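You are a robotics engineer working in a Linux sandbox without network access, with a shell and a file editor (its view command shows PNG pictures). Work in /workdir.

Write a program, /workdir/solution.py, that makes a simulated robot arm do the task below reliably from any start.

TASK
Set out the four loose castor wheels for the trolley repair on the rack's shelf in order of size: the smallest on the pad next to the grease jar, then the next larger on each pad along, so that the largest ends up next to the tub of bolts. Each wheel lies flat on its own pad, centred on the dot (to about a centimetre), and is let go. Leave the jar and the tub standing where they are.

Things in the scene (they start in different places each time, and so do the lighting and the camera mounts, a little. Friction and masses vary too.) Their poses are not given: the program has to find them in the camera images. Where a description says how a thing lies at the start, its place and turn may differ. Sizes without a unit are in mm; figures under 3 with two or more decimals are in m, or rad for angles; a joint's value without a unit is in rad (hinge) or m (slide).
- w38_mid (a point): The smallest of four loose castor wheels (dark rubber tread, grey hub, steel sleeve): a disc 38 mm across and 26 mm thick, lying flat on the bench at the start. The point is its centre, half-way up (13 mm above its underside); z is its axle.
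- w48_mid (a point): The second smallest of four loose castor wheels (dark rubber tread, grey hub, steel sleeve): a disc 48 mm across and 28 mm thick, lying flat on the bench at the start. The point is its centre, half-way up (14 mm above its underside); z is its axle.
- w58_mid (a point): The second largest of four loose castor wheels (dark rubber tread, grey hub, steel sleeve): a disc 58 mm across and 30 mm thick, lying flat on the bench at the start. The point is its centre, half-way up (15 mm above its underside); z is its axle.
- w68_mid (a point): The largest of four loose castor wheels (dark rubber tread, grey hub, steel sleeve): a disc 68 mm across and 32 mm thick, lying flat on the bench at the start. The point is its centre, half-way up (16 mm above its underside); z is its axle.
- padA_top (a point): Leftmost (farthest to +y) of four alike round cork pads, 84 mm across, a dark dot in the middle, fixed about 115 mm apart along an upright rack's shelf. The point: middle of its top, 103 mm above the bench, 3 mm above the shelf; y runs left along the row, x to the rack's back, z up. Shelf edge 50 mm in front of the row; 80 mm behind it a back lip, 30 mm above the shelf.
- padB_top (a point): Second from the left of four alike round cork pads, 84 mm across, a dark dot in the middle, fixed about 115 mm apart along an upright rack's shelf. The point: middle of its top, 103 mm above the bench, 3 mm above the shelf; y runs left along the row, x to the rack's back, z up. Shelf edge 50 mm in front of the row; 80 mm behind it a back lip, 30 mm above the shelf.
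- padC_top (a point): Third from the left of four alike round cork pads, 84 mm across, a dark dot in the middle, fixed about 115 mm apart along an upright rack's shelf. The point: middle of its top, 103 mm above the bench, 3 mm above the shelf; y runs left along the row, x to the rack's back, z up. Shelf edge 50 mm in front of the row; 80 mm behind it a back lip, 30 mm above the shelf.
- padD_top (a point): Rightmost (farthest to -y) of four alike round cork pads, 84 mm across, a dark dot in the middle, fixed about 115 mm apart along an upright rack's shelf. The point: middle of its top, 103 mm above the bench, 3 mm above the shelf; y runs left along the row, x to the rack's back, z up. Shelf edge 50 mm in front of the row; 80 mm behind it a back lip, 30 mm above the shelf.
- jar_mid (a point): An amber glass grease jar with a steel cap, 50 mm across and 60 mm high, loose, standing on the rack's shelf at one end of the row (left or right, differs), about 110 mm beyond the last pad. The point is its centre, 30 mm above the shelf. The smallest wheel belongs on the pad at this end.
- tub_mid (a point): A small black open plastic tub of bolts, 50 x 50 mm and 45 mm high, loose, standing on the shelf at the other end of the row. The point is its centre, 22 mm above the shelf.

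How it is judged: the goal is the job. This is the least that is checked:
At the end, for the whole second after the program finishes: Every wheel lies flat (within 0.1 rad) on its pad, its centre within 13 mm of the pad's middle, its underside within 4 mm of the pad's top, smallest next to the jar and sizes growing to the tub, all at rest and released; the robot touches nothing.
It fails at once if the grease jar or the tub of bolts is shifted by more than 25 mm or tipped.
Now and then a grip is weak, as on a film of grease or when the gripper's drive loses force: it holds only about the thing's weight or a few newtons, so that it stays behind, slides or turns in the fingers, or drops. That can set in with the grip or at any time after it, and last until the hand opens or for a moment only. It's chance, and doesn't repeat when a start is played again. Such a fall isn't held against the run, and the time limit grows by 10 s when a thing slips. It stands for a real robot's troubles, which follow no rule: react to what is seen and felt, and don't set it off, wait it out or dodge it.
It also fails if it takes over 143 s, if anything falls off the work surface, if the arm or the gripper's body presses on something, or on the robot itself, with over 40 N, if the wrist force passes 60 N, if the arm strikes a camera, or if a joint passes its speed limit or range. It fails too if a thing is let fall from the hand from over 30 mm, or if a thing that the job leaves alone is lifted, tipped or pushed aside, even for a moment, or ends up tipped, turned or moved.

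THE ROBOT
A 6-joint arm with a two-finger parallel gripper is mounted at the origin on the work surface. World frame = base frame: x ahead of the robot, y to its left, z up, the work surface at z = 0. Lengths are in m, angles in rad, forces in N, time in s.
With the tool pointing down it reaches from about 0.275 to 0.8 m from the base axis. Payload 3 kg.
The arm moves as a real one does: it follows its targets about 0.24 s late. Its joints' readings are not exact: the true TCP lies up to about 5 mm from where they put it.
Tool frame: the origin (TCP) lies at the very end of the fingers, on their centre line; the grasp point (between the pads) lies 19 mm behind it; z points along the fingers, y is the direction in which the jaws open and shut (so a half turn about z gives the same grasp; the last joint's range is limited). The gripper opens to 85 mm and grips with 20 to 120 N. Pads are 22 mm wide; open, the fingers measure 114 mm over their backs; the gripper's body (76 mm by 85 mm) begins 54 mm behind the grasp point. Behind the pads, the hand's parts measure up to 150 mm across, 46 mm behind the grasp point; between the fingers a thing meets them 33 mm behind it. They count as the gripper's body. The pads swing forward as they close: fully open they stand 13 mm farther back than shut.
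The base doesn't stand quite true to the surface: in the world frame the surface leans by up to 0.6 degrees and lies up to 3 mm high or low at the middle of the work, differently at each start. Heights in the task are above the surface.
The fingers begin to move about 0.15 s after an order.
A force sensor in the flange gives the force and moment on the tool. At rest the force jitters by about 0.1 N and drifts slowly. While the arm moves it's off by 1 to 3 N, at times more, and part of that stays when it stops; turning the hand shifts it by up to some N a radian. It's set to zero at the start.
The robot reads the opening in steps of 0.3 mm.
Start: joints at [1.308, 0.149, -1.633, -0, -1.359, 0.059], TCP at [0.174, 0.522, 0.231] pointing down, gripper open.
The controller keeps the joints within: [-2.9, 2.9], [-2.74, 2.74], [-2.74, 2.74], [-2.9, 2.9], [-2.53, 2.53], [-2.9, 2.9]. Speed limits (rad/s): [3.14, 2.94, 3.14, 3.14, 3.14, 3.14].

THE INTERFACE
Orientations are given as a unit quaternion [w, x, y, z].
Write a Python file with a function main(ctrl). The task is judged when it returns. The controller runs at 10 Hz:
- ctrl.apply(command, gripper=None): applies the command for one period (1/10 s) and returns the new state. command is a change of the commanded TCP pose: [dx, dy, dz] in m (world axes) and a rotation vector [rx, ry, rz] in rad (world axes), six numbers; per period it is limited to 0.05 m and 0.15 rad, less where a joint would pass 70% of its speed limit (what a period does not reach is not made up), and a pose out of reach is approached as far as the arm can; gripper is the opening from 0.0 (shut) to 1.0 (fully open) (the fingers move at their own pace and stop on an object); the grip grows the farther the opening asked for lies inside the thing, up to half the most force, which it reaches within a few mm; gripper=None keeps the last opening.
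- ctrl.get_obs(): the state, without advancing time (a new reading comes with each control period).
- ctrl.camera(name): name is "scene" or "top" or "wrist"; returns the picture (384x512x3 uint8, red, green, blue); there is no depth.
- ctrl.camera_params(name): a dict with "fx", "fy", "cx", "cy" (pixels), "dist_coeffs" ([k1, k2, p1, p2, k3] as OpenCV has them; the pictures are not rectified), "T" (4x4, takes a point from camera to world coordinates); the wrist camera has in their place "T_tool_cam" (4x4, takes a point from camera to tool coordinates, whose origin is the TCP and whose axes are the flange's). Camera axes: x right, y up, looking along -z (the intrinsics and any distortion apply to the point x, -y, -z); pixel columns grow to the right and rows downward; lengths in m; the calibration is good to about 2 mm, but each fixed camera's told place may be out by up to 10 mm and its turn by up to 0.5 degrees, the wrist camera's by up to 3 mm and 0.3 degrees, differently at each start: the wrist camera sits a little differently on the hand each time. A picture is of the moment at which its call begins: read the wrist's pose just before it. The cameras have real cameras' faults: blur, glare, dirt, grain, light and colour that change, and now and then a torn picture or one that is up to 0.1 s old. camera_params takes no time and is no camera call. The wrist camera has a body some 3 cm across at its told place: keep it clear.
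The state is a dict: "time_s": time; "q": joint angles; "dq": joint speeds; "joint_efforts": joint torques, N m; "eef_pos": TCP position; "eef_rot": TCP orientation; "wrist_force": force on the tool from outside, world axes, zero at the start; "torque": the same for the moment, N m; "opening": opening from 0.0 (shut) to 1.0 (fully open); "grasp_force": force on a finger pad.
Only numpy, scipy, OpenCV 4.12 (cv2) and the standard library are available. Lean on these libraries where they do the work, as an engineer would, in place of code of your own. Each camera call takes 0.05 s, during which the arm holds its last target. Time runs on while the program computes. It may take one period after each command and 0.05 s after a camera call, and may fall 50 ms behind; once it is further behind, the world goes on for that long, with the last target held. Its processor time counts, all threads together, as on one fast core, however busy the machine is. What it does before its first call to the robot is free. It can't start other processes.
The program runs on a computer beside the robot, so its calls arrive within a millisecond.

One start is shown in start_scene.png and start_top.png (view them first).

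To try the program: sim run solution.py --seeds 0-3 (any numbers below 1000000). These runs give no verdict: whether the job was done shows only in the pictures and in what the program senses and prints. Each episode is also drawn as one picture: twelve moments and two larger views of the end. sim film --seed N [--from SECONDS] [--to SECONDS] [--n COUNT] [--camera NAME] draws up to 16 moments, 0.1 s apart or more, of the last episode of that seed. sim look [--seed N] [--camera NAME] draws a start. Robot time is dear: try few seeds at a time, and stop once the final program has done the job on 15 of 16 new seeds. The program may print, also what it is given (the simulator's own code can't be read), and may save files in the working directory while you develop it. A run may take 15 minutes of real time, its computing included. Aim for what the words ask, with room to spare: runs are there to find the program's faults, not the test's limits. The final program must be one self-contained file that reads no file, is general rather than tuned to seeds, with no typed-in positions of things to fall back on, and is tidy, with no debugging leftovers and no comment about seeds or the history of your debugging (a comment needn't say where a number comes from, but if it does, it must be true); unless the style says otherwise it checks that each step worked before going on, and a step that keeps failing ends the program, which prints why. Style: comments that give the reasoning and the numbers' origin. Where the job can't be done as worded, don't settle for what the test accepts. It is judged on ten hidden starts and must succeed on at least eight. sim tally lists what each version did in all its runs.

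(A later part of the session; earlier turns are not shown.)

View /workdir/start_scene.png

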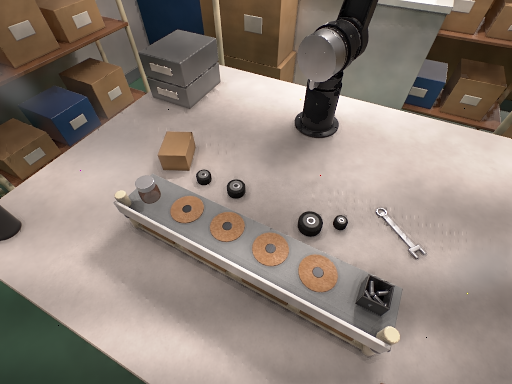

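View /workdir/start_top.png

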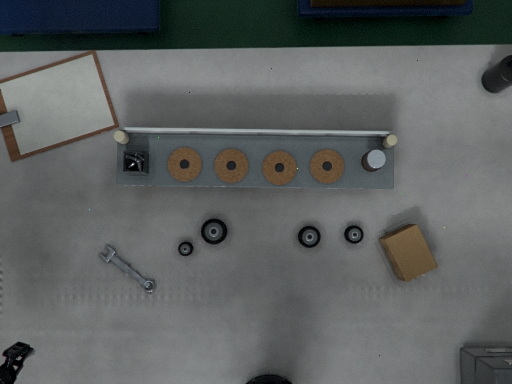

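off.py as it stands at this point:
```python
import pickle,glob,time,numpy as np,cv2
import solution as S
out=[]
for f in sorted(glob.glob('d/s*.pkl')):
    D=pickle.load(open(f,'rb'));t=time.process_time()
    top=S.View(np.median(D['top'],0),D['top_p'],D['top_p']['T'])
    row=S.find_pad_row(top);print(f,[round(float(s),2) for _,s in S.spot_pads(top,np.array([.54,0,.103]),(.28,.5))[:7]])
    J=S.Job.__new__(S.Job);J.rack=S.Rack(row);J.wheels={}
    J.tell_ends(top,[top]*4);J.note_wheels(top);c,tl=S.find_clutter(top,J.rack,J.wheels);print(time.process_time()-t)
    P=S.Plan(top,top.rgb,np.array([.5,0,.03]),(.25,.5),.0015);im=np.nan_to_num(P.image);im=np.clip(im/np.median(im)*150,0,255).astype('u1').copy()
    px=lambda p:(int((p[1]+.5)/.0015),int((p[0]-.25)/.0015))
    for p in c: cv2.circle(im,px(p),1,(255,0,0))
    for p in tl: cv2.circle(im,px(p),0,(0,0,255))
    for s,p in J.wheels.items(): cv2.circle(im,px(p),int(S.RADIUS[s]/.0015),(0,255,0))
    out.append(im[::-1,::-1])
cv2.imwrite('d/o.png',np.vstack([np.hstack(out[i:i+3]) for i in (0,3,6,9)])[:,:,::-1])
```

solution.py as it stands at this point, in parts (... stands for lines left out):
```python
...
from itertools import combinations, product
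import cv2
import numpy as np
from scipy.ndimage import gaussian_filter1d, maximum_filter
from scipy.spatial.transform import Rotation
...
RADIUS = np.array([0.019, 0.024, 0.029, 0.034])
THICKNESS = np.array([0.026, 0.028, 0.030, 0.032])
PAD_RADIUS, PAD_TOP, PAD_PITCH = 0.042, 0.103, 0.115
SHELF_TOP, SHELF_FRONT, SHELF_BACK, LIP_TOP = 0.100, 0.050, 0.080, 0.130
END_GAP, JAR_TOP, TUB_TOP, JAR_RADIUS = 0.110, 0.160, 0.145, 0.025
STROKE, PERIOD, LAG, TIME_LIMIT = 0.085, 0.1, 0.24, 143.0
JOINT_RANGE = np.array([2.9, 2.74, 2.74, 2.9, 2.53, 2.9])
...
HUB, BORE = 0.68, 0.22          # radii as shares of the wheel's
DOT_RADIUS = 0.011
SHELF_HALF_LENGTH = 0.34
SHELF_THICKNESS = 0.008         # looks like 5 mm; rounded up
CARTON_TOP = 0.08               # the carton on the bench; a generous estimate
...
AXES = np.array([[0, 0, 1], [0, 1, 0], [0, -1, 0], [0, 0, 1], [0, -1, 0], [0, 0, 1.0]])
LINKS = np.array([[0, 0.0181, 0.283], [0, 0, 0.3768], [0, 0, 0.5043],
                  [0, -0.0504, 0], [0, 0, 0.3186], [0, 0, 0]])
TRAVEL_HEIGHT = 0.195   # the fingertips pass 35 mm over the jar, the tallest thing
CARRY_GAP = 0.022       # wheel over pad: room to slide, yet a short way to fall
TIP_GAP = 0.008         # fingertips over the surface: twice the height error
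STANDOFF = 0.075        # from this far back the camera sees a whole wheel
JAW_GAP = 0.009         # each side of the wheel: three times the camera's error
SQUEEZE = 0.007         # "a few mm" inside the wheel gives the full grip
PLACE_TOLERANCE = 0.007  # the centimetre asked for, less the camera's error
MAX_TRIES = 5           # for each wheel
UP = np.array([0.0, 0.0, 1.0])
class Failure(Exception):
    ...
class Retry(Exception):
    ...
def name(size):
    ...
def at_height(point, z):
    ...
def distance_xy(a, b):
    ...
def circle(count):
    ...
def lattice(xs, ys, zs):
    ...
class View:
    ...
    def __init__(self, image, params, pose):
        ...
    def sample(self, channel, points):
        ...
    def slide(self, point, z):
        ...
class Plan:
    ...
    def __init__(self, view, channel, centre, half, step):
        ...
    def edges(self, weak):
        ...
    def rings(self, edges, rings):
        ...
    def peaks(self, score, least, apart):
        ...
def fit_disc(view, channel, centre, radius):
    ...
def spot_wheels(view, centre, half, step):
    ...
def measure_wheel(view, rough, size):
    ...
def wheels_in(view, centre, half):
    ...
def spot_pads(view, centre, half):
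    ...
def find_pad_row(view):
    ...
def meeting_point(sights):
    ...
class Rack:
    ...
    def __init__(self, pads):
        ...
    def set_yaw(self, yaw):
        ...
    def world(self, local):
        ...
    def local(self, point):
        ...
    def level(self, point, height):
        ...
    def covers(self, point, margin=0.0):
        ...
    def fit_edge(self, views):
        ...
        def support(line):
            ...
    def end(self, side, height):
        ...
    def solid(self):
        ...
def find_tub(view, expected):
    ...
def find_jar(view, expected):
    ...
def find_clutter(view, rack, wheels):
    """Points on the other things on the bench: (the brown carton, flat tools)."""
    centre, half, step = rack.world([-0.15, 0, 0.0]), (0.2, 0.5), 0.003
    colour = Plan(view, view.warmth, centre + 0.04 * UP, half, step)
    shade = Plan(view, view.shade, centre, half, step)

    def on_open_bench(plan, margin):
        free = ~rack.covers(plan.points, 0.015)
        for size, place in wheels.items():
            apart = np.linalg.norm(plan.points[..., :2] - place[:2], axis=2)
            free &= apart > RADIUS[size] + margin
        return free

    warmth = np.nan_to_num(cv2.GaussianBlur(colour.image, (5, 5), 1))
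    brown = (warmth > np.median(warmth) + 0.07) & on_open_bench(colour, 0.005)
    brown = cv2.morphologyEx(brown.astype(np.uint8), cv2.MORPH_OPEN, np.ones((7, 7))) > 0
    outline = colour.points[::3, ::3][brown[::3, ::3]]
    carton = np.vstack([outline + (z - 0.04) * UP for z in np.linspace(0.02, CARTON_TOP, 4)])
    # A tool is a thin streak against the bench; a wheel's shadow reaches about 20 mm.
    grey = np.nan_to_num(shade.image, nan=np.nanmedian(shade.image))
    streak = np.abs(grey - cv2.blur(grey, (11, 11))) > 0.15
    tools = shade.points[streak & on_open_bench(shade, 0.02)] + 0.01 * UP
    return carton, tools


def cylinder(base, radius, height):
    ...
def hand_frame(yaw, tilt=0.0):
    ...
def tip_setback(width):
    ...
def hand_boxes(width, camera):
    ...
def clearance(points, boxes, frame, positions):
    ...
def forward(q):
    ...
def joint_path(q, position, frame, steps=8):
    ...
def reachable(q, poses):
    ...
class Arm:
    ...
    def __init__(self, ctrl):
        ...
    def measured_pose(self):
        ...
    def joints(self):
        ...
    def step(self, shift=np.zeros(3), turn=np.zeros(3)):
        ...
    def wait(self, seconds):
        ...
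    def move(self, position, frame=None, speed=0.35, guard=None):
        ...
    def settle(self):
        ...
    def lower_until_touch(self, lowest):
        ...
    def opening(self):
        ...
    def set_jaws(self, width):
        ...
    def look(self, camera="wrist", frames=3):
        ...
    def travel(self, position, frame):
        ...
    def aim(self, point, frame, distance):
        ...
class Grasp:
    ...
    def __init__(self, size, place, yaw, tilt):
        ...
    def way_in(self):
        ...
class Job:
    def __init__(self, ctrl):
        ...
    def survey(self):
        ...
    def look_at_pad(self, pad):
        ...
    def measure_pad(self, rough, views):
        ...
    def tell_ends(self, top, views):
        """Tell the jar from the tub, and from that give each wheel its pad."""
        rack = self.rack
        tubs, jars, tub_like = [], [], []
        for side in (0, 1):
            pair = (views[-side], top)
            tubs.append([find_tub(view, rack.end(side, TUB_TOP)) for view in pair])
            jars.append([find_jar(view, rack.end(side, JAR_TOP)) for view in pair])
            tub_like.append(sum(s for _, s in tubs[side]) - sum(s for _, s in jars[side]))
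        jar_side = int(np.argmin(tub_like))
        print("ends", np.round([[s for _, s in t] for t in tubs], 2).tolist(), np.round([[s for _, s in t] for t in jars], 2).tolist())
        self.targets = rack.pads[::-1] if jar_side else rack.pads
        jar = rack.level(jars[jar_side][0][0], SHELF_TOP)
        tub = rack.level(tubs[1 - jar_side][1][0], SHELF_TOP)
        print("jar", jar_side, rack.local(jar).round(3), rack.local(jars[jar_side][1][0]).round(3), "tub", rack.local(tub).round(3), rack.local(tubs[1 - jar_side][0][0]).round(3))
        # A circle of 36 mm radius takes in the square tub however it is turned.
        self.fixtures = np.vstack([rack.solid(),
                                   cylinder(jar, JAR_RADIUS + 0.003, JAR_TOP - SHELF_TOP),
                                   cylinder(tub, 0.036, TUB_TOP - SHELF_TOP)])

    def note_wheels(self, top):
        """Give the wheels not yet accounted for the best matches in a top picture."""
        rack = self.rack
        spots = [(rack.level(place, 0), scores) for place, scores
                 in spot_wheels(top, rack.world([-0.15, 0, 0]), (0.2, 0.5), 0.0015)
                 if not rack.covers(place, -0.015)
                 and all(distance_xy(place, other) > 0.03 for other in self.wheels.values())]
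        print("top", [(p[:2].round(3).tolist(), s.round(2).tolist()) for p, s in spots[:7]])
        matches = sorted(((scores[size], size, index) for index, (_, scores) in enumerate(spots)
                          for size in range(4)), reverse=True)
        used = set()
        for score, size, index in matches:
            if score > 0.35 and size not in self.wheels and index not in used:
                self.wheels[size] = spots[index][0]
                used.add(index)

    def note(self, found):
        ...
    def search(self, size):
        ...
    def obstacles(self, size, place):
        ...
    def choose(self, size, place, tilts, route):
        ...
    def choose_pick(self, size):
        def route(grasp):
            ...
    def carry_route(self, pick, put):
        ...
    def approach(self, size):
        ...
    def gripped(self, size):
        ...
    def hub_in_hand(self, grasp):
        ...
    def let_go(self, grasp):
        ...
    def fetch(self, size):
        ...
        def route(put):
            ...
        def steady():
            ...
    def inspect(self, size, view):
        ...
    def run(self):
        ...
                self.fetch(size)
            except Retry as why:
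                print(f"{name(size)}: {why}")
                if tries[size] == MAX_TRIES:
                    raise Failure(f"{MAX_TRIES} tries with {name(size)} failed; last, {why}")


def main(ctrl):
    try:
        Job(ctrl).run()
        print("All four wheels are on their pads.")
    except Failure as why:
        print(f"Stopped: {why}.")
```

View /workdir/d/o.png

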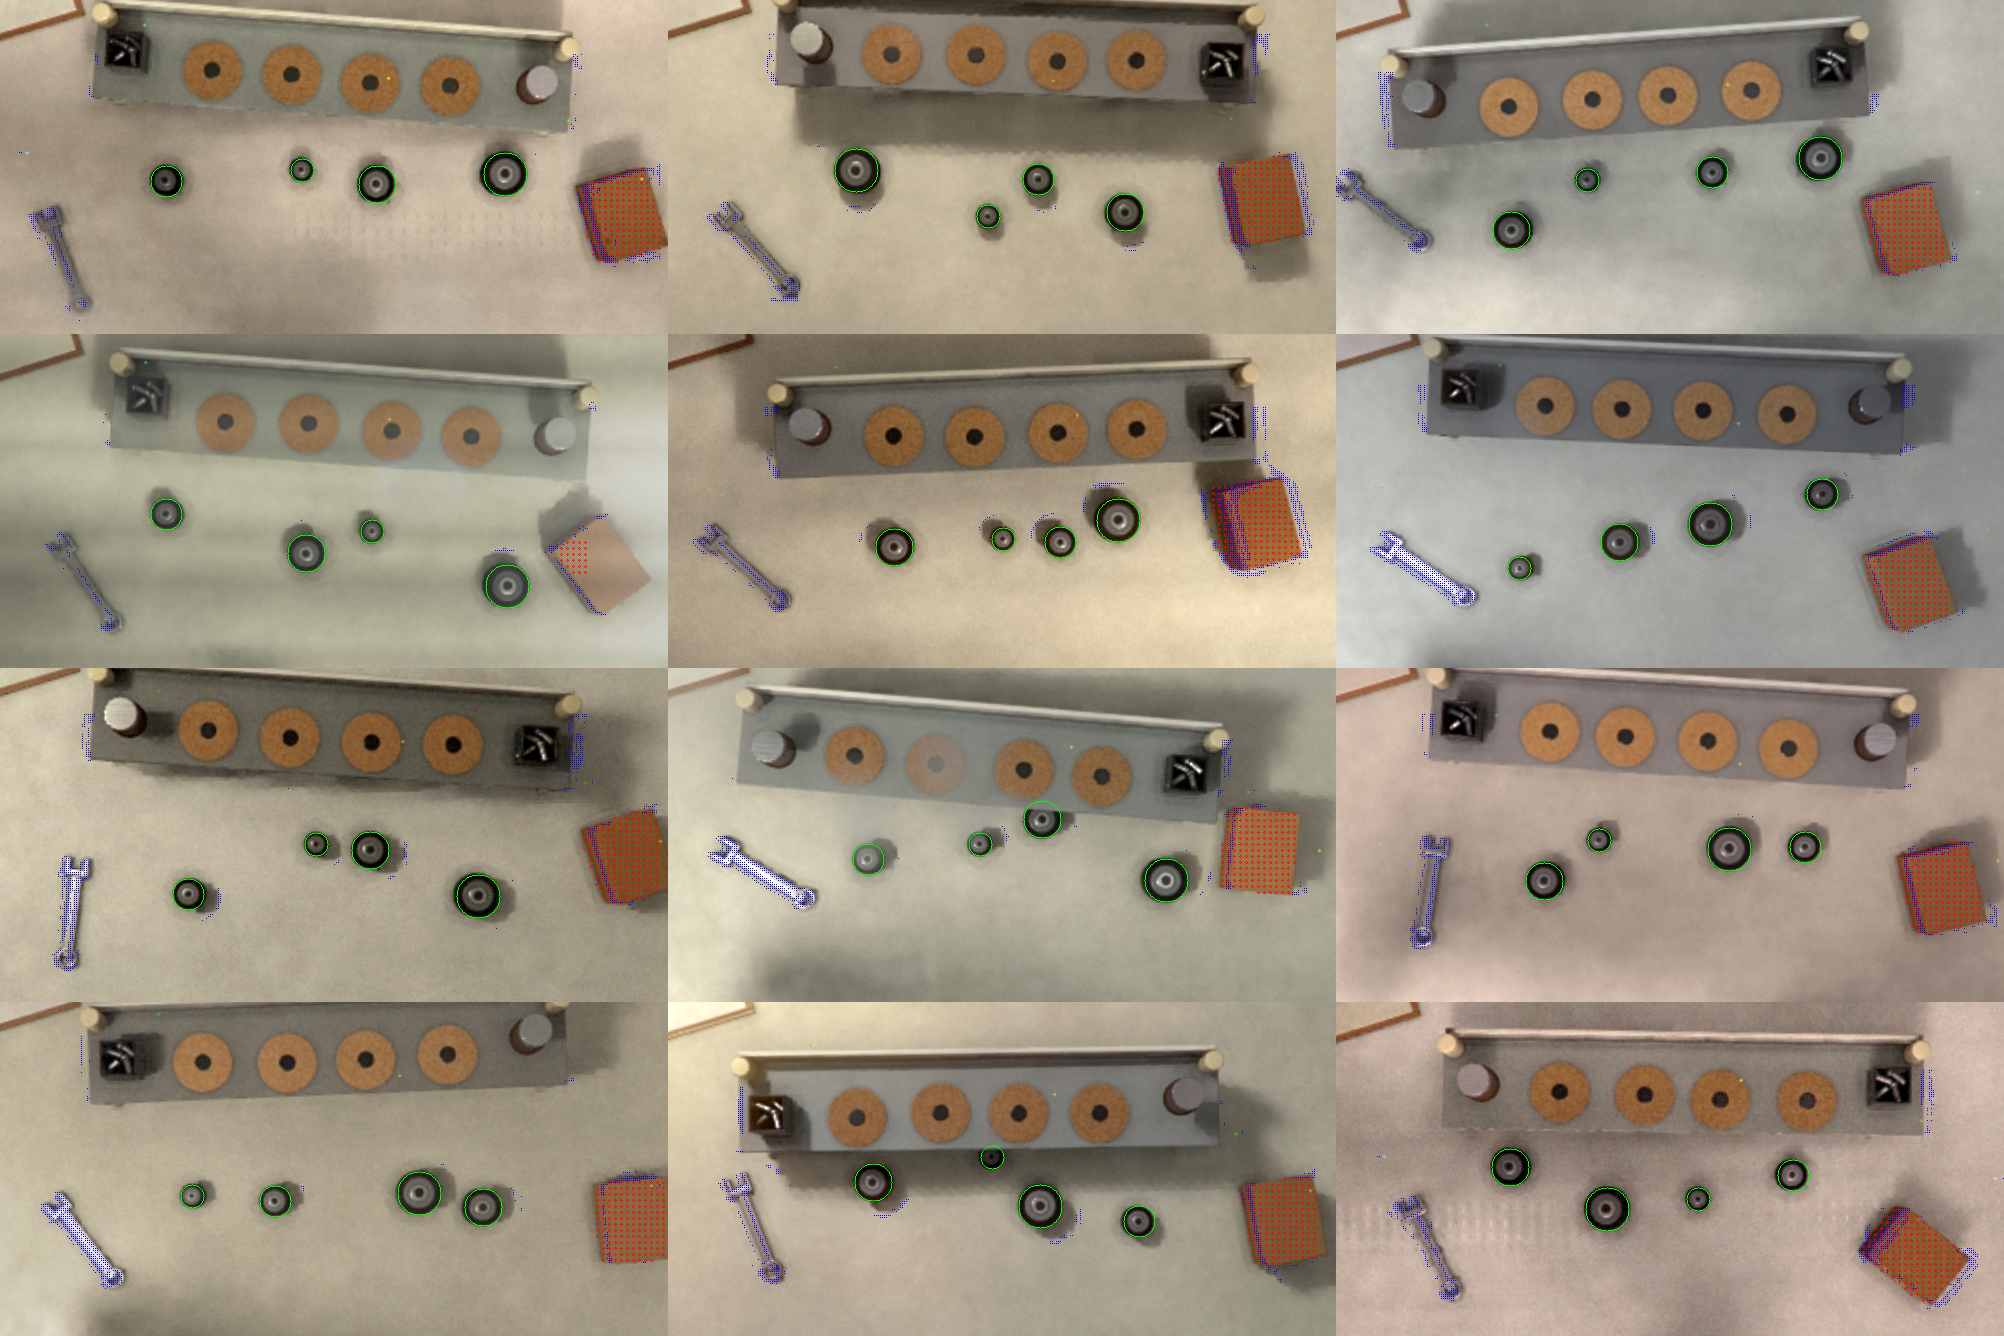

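```bash
cd /workdir; python3 - <<'E'
s=open('solution.py').read()
s=s.replace("""    colour = Plan(view, view.warmth, centre + 0.04 * UP, half, step)""","""    colour = Plan(view, np.log(view.rgb[..., 0] + 8) - view.shade, centre + 0.04 * UP, half, step)""")
s=s.replace("""    warmth = np.nan_to_num(cv2.GaussianBlur(colour.image, (5, 5), 1))
    brown = (warmth > np.median(warmth) + 0.07)""","""    redness = np.nan_to_num(cv2.GaussianBlur(colour.image, (5, 5), 1))
    brown = (redness > np.median(redness) + 0.1)""")
s=s.replace("score > 0.35 and size","score > 0.48 and size")
s=s.replace(" - sum(s for _, s in jars[side]))",")")
s=s.replace('''np.round([[s for _, s in t] for t in tubs], 2).tolist(), np.round([[s for _, s in t] for t in jars], 2).tolist())''','''np.round([[s for _, s in t] for t in tubs], 2).ravel())''')
s=s.replace("[(p[:2].round(3).tolist(), s.round(2).tolist()) for p, s in spots[:7]]","[round(float(s.max()),2) for p, s in spots[:7]]")
open('solution.py','w').write(s)
E
python3 off.py >/dev/null
cat > mk.sh <<'E'
#!/bin/bash
# dev.py = solution.py plus a recorder
sed 's/^def main(ctrl)/def real_main(ctrl)/' solution.py > dev.py
cat >> dev.py <<'F'

class Rec:
    def __init__(s,c): s.c=c;s.L=[];s.I=[]
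    def apply(s,a,g=None):
        o=s.c.apply(a,g);s.L.append(dict(o,cmd=a,g=g));return o
    def get_obs(s): return s.c.get_obs()
    def camera_params(s,n): return s.c.camera_params(n)
    def camera(s,n):
        o=s.c.get_obs();im=s.c.camera(n);s.I.append((n,o,im));return im
def main(ctrl):
    import pickle
    r=Rec(ctrl);P={c:ctrl.camera_params(c) for c in('top','scene','wrist')}
    n=int(abs(P['top']['T'][0,3])*1e7)%100000;print('id',n)
    try: real_main(r)
    finally:
        try: r.camera('top');r.camera('scene')
        finally: pickle.dump(dict(L=r.L,I=r.I,P=P),open('d/r%d.pkl'%n,'wb'))
F
[ -n "$1" ] && cat $1 >> dev.py
true
E
chmod +x mk.sh; ./mk.sh; time sim run dev.py --seeds 2-3
```

View /workdir/d/o.png

```text
seed 2: ran (71.93 s, 0.17 s of it while the program computed)
  peaks (forces smoothed over 0.04 s; joint_speed as a share of its limit): {'wrist_N': 40.89, 'joint_speed': 0.27}
  printed:
    id 45868
    ends [1.03 1.17 1.89 2.82]
    jar 0 [0.021 0.268 0.1  ] [-0.004  0.27   0.16 ] tub [ 0.006 -0.288  0.1  ] [ 0.006 -0.282  0.145]
    top [0.92, 0.91, 0.9, 0.89, 0.42]
      seen [0.002  0.0021 0.    ] [-0.145  0.011 -0.   ]
      pick [0.801 0.    0.014] put [0.452 0.014] 11.1
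      hub [-0.0001  0.0007 -0.    ] 1.011 1.0 58.9 0.036 13.6
      hub [-0.0001  0.0007  0.    ] 1.009 1.0 59.9 0.036 15.4
      hub [-0.0002  0.0007  0.    ] 1.009 0.99 59.9 0.036 19.2
      touch 0.0022 [-1.8 -1.1  3.6]
    the 38 mm wheel lies 1.4 mm from its dot
      seen [0.0002 0.0035 0.    ] [-0.15  -0.069 -0.   ]
      pick [-0.072  0.     0.014] put [-0.072  0.014] 26.5
      hub [-0.0002  0.0008 -0.    ] 1.011 1.0 62.2 0.0563 28.9
      hub [-0.0001  0.0008 -0.    ] 1.008 1.0 63.7 0.0561 30.8
      hub [-0.0001  0.0007  0.    ] 1.008 1.0 63.7 0.0561 34.3
      touch 0.0006 [-2.7 -1.1  3.5]
    the 58 mm wheel lies 1.1 mm from its dot
      seen [0.     0.0039 0.    ] [-0.207 -0.235 -0.   ]
      pick [-0.072  0.     0.014] put [-0.072  0.014] 42.1
      hub [-0.      0.0006  0.    ] 0.999 1.0 63.5 0.0662 44.6
      hub [ 0.0001  0.0005 -0.    ] 0.998 1.0 67.1 0.0662 45.7
      hub [0.0001 0.0005 0.    ] 0.996 1.0 67.1 0.0662 49.3
      touch 0.0014 [-2.2 -0.7  2.7]
    the 68 mm wheel lies 0.8 mm from its dot
      seen [0.0009 0.0042 0.    ] [-0.235  0.199 -0.   ]
      pick [-0.072  0.     0.014] put [-0.072  0.014] 57.6
      hub [-0.0005  0.001  -0.    ] 1.017 1.0 60.0 0.0462 60.0
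      hub [-0.0004  0.0009 -0.    ] 1.015 1.0 61.5 0.0462 61.9
      hub [-0.0004  0.0009 -0.    ] 1.017 1.0 61.5 0.0462 65.6
      touch 0.0006 [-2.7 -0.5  3.8]
    the 48 mm wheel lies 0.4 mm from its dot
    All four wheels are on their pads.
seed 3: ran (71.83 s, 0.18 s of it while the program computed)
  peaks (forces smoothed over 0.04 s; joint_speed as a share of its limit): {'wrist_N': 41.54, 'joint_speed': 0.41}
  printed:
    id 64743
    ends [3.79 2.97 0.73 0.47]
    jar 1 [ 0.024 -0.266  0.1  ] [ 0.014 -0.277  0.16 ] tub [-0.006  0.283  0.1  ] [-0.002  0.289  0.145]
    top [0.91, 0.91, 0.89, 0.6]
      seen [0.0023 0.003  0.    ] [-0.055 -0.015 -0.   ]
      pick [0.181 0.68  0.014] put [-0.168  0.014] 10.7
      hub [0.0004 0.0007 0.0003] 1.027 1.0 59.8 0.0353 14.9
      hub [0.0004 0.0007 0.0003] 1.027 1.0 59.8 0.0353 16.1
      hub [0.0005 0.0005 0.0004] 1.022 1.0 59.8 0.0353 19.9
      touch 0.0014 [-1.8 -1.5  5.9]
    the 38 mm wheel lies 1.0 mm from its dot
      seen [0.0017 0.0035 0.    ] [-0.094  0.165 -0.   ]
      pick [0.006 0.15  0.014] put [0.006 0.014] 27.9
      hub [0.0008 0.0007 0.0001] 1.013 1.0 61.8 0.0561 30.3
      hub [0.0008 0.0007 0.0001] 1.012 1.0 63.7 0.0561 31.4
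      hub [0.001  0.0006 0.0001] 1.013 1.0 63.7 0.0561 34.8
      touch 0.001 [-1.3 -2.8  5.5]
    the 58 mm wheel lies 0.4 mm from its dot
      seen [-0.0001  0.0027  0.    ] [-0.132 -0.088 -0.   ]
      pick [0.181 0.    0.014] put [-0.517  0.014] 42.2
      hub [0.0001 0.0006 0.    ] 1.012 1.0 62.6 0.0662 44.7
      hub [ 0.0002  0.0005 -0.    ] 1.01 1.0 67.0 0.0662 45.7
      hub [0.0002 0.0006 0.    ] 1.008 1.0 67.0 0.0662 49.9
      touch 0.0018 [-2.8 -3.8  6.4]
    the 68 mm wheel lies 0.2 mm from its dot
      seen [-0.001   0.0018  0.    ] [-0.157 -0.236 -0.   ]
      pick [0.006 0.    0.014] put [0.006 0.014] 58.1
      hub [0.0001 0.0006 0.    ] 1.017 1.0 60.0 0.0462 60.5
      hub [0.0002 0.0006 0.    ] 1.016 1.0 61.4 0.0459 62.4
      hub [0.0002 0.0005 0.    ] 1.018 1.0 61.4 0.0459 66.0
      touch 0.0026 [-1.4 -1.3  4.3]
    the 48 mm wheel lies 0.7 mm from its dot
    All four wheels are on their pads.
seed 2 drawn, picture: /workdir/pics/film_24_2.png
seed 3 drawn, picture: /workdir/pics/film_24_3.png
2 run

real	0m44.240s
user	0m0.016s
sys	0m0.008s
```

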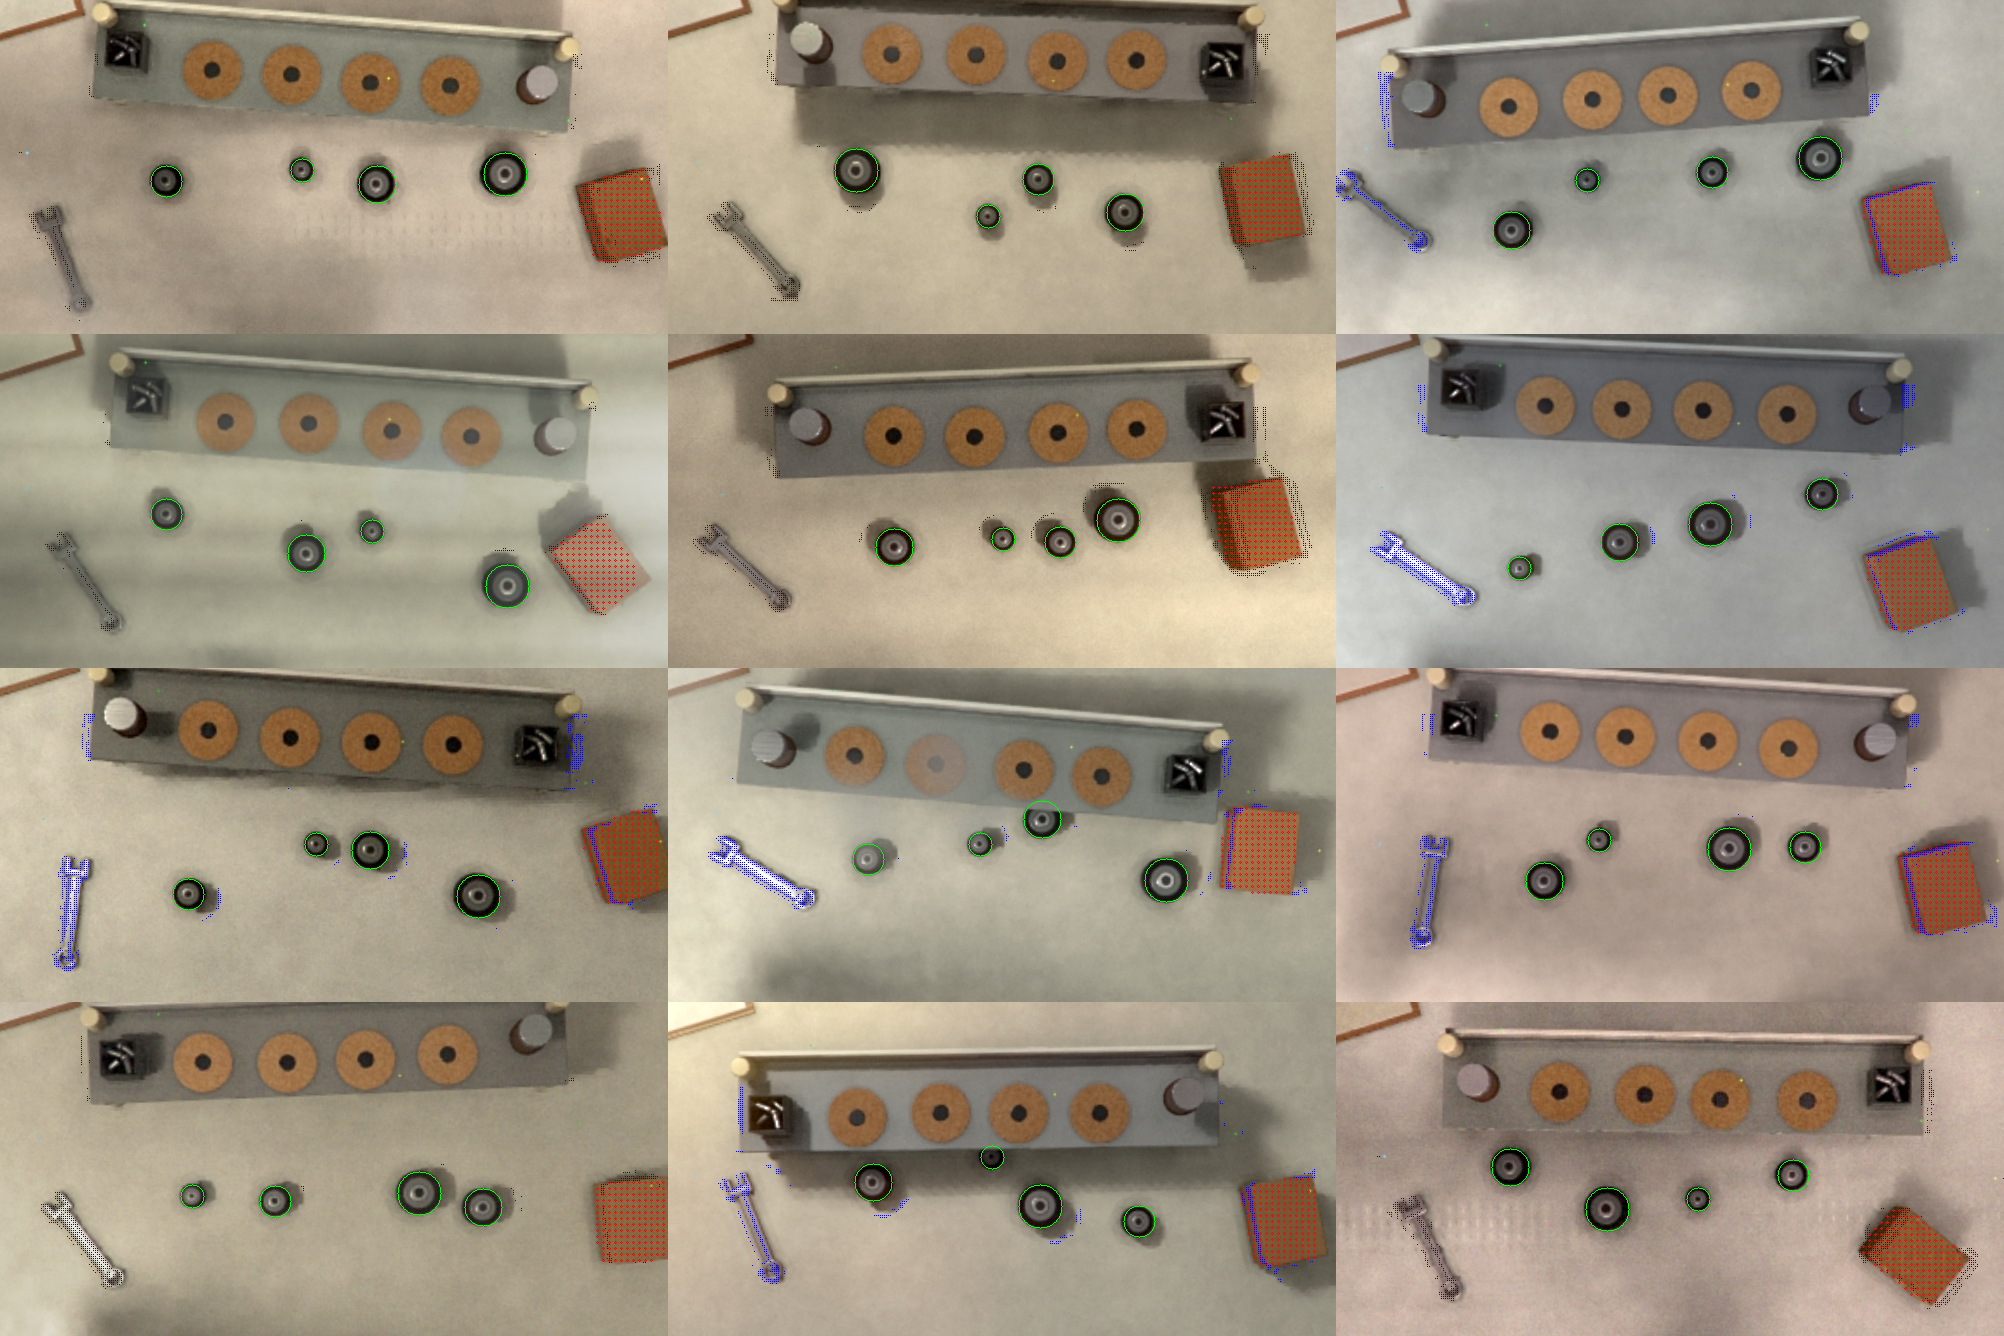

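```bash
cd /workdir; cat > f.py <<'E'
import pickle,sys,numpy as np
for n in sys.argv[1:]:
    L=pickle.load(open(f'd/r{n}.pkl','rb'))['L'];F=np.array([np.linalg.norm(o['wrist_force']) for o in L])
    for i,o in enumerate(L):
        if F[max(i-2,0):i+2].max()>9: print(round(o['time_s'],2),o['eef_pos'].round(4),o['wrist_force'].round(1),round(o['opening']*85,1),round(o['grasp_force'],1),round(o['g']*85,1),o['cmd'][2].round(4))
    print()
E
python3 f.py 45868 64743 | head -130
python3 -c "
import pickle,cv2,numpy as np
ims=[]
for n in (45868,64743):
  I=pickle.load(open(f'd/r{n}.pkl','rb'))['I'];ims+=[I[k][2] for k in (4,13,16,19,25,28)]
cv2.imwrite('d/w.png',np.vstack([np.hstack(ims[i:i+3]) for i in (0,3,6,9)])[:,:,::-1])"
```

View /workdir/pics/film_24_3.png

View /workdir/d/w.png

```text
13.38 [0.4778 0.0203 0.0051] [-0.3 -0.9  0. ] 50.3 0.0 31.0 0.0
13.47 [0.4779 0.0203 0.0053] [-8.9 -1.4 24.4] 36.0 59.7 31.0 0.0
13.57 [0.4781 0.0203 0.0053] [-0.9 -0.5 26.2] 36.0 58.9 31.0 0.0
13.82 [0.4781 0.0203 0.0053] [-0.9 -0.7 26.2] 36.0 58.9 31.0 0.003
13.93 [0.478  0.0203 0.0053] [-0.6 -0.2 26.1] 36.0 58.9 31.0 0.006
14.03 [0.478  0.0203 0.0055] [ 0.3 -0.9  2.1] 36.0 59.7 31.0 0.003
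14.12 [0.4762 0.0201 0.0072] [-0.2 -0.5 -1.1] 36.0 59.9 31.0 0.0
28.73 [ 0.467  -0.0597  0.0011] [-1.  -1.5  0.5] 70.3 0.0 51.0 0.0
28.82 [ 0.4671 -0.0597  0.0013] [-14.1   1.5  39.9] 56.3 57.8 51.0 0.0
28.93 [ 0.4674 -0.0597  0.0014] [-1.9 -1.4 36.4] 56.3 62.2 51.0 0.0
29.18 [ 0.4674 -0.0597  0.0014] [-2.2 -1.6 36.6] 56.3 62.2 51.0 0.003
29.27 [ 0.4674 -0.0597  0.0014] [-1.9 -1.6 36.3] 56.3 62.2 51.0 0.006
29.38 [ 0.4673 -0.0597  0.0015] [-0.5 -1.   1.1] 56.1 63.4 51.0 0.003
29.48 [ 0.4654 -0.0596  0.0032] [-1.2 -1.1 -1.2] 56.1 63.7 51.0 0.0
44.38 [ 0.3981 -0.2214 -0.0017] [-1.6 -1.3 -0.1] 79.4 0.0 61.0 0.0
44.48 [ 0.3982 -0.2216 -0.0014] [-14.3   8.3  38.5] 66.5 58.8 61.0 0.0
44.58 [ 0.3984 -0.2217 -0.0013] [-1.9  0.8 41. ] 66.2 63.5 61.0 0.0
44.83 [ 0.3984 -0.2218 -0.0013] [-1.6  0.8 41.1] 66.2 63.5 61.0 0.003
44.92 [ 0.3984 -0.2217 -0.0014] [-1.7  0.8 41.2] 66.2 63.5 61.0 0.006
45.02 [ 0.3983 -0.2217 -0.0011] [-1.2 -1.5 -1.3] 66.2 66.8 61.0 0.003
45.12 [ 0.3966 -0.2209  0.0006] [-1.6 -0.1 -2.5] 66.2 67.1 61.0 0.0
59.83 [0.4018 0.2137 0.0041] [-1.5 -1.5  0.3] 60.2 0.0 41.0 0.0
59.92 [0.402  0.2138 0.0043] [-10.7  -7.6  26.7] 46.2 59.7 41.0 0.0
60.02 [0.4021 0.2139 0.0043] [-2.1 -0.9 33. ] 46.2 60.0 41.0 0.0
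60.27 [0.4021 0.2139 0.0043] [-2.2 -1.  33.3] 46.2 60.0 41.0 0.003
60.38 [0.4021 0.2139 0.0043] [-2.  -1.2 33.2] 46.2 60.0 41.0 0.006
60.48 [0.402  0.2139 0.0045] [-0.9 -0.9 -0.4] 46.2 61.4 41.0 0.003
60.58 [0.4004 0.2128 0.0062] [-1.3 -1.4 -1.7] 46.2 61.5 41.0 0.0

14.58 [0.5204 0.0203 0.0108] [-0.4 -1.3 -0.3] 50.3 0.0 31.0 0.0
14.68 [0.5206 0.0202 0.011 ] [-3.9 -2.  13.6] 35.8 47.9 31.0 0.0
14.78 [0.521  0.0202 0.0112] [-0.9 -1.4 -0.8] 35.3 59.8 31.0 0.0
14.88 [0.521  0.0201 0.0112] [-1.1 -1.2 -0.8] 35.3 59.8 31.0 0.0
30.13 [0.4819 0.1989 0.0021] [ 0.3 -1.5  0.2] 70.3 0.0 51.0 0.0
30.23 [0.482  0.1989 0.0024] [-18.7  -6.   44.2] 56.3 55.8 51.0 0.0
30.33 [0.4826 0.1991 0.0026] [-1.3 -2.4  8.4] 56.1 61.8 51.0 0.0
30.58 [0.4827 0.1991 0.0026] [-1.1 -2.5  8.5] 56.1 61.8 51.0 0.003
44.48 [ 0.4452 -0.0533 -0.0024] [ 0.2 -1.4 -0.2] 79.4 0.0 61.0 0.0
44.58 [ 0.4452 -0.0533 -0.0022] [-16.8   1.6  39.6] 66.5 58.1 61.0 0.0
44.68 [ 0.4456 -0.0533 -0.0022] [ 0.2 -0.4 40.8] 66.2 62.6 61.0 0.0
44.93 [ 0.4456 -0.0533 -0.0021] [ 0.1 -0.5 40.8] 66.2 62.6 61.0 0.003
45.03 [ 0.4456 -0.0533 -0.0021] [ 0.1 -0.2 41. ] 66.2 62.6 61.0 0.006
45.13 [ 0.4454 -0.0533 -0.0019] [ 0.7 -1.  -3.2] 66.2 67.0 61.0 0.003
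45.23 [ 4.435e-01 -5.320e-02 -1.000e-04] [ 0.8 -1.7 -3. ] 66.2 67.0 61.0 0.0
60.33 [ 0.4202 -0.2013  0.0012] [ 0.3 -1.5 -0.6] 60.2 0.0 41.0 0.0
60.43 [ 0.4204 -0.2013  0.0014] [-10.6   3.   27.1] 46.2 59.9 41.0 0.0
60.53 [ 0.4205 -0.2014  0.0014] [ 0.  -1.4 30.9] 46.2 60.0 41.0 0.0
60.78 [ 0.4205 -0.2014  0.0014] [ 0.  -1.3 30.6] 46.2 60.0 41.0 0.003
60.88 [ 0.4205 -0.2014  0.0014] [-0.1 -1.3 30.6] 46.2 60.0 41.0 0.006
60.98 [ 0.4204 -0.2013  0.0016] [ 0.8 -1.6 -0.2] 45.9 61.3 41.0 0.003
61.08 [ 0.4187 -0.2007  0.0033] [ 0.  -1.5 -0.8] 45.9 61.4 41.0 0.0
```

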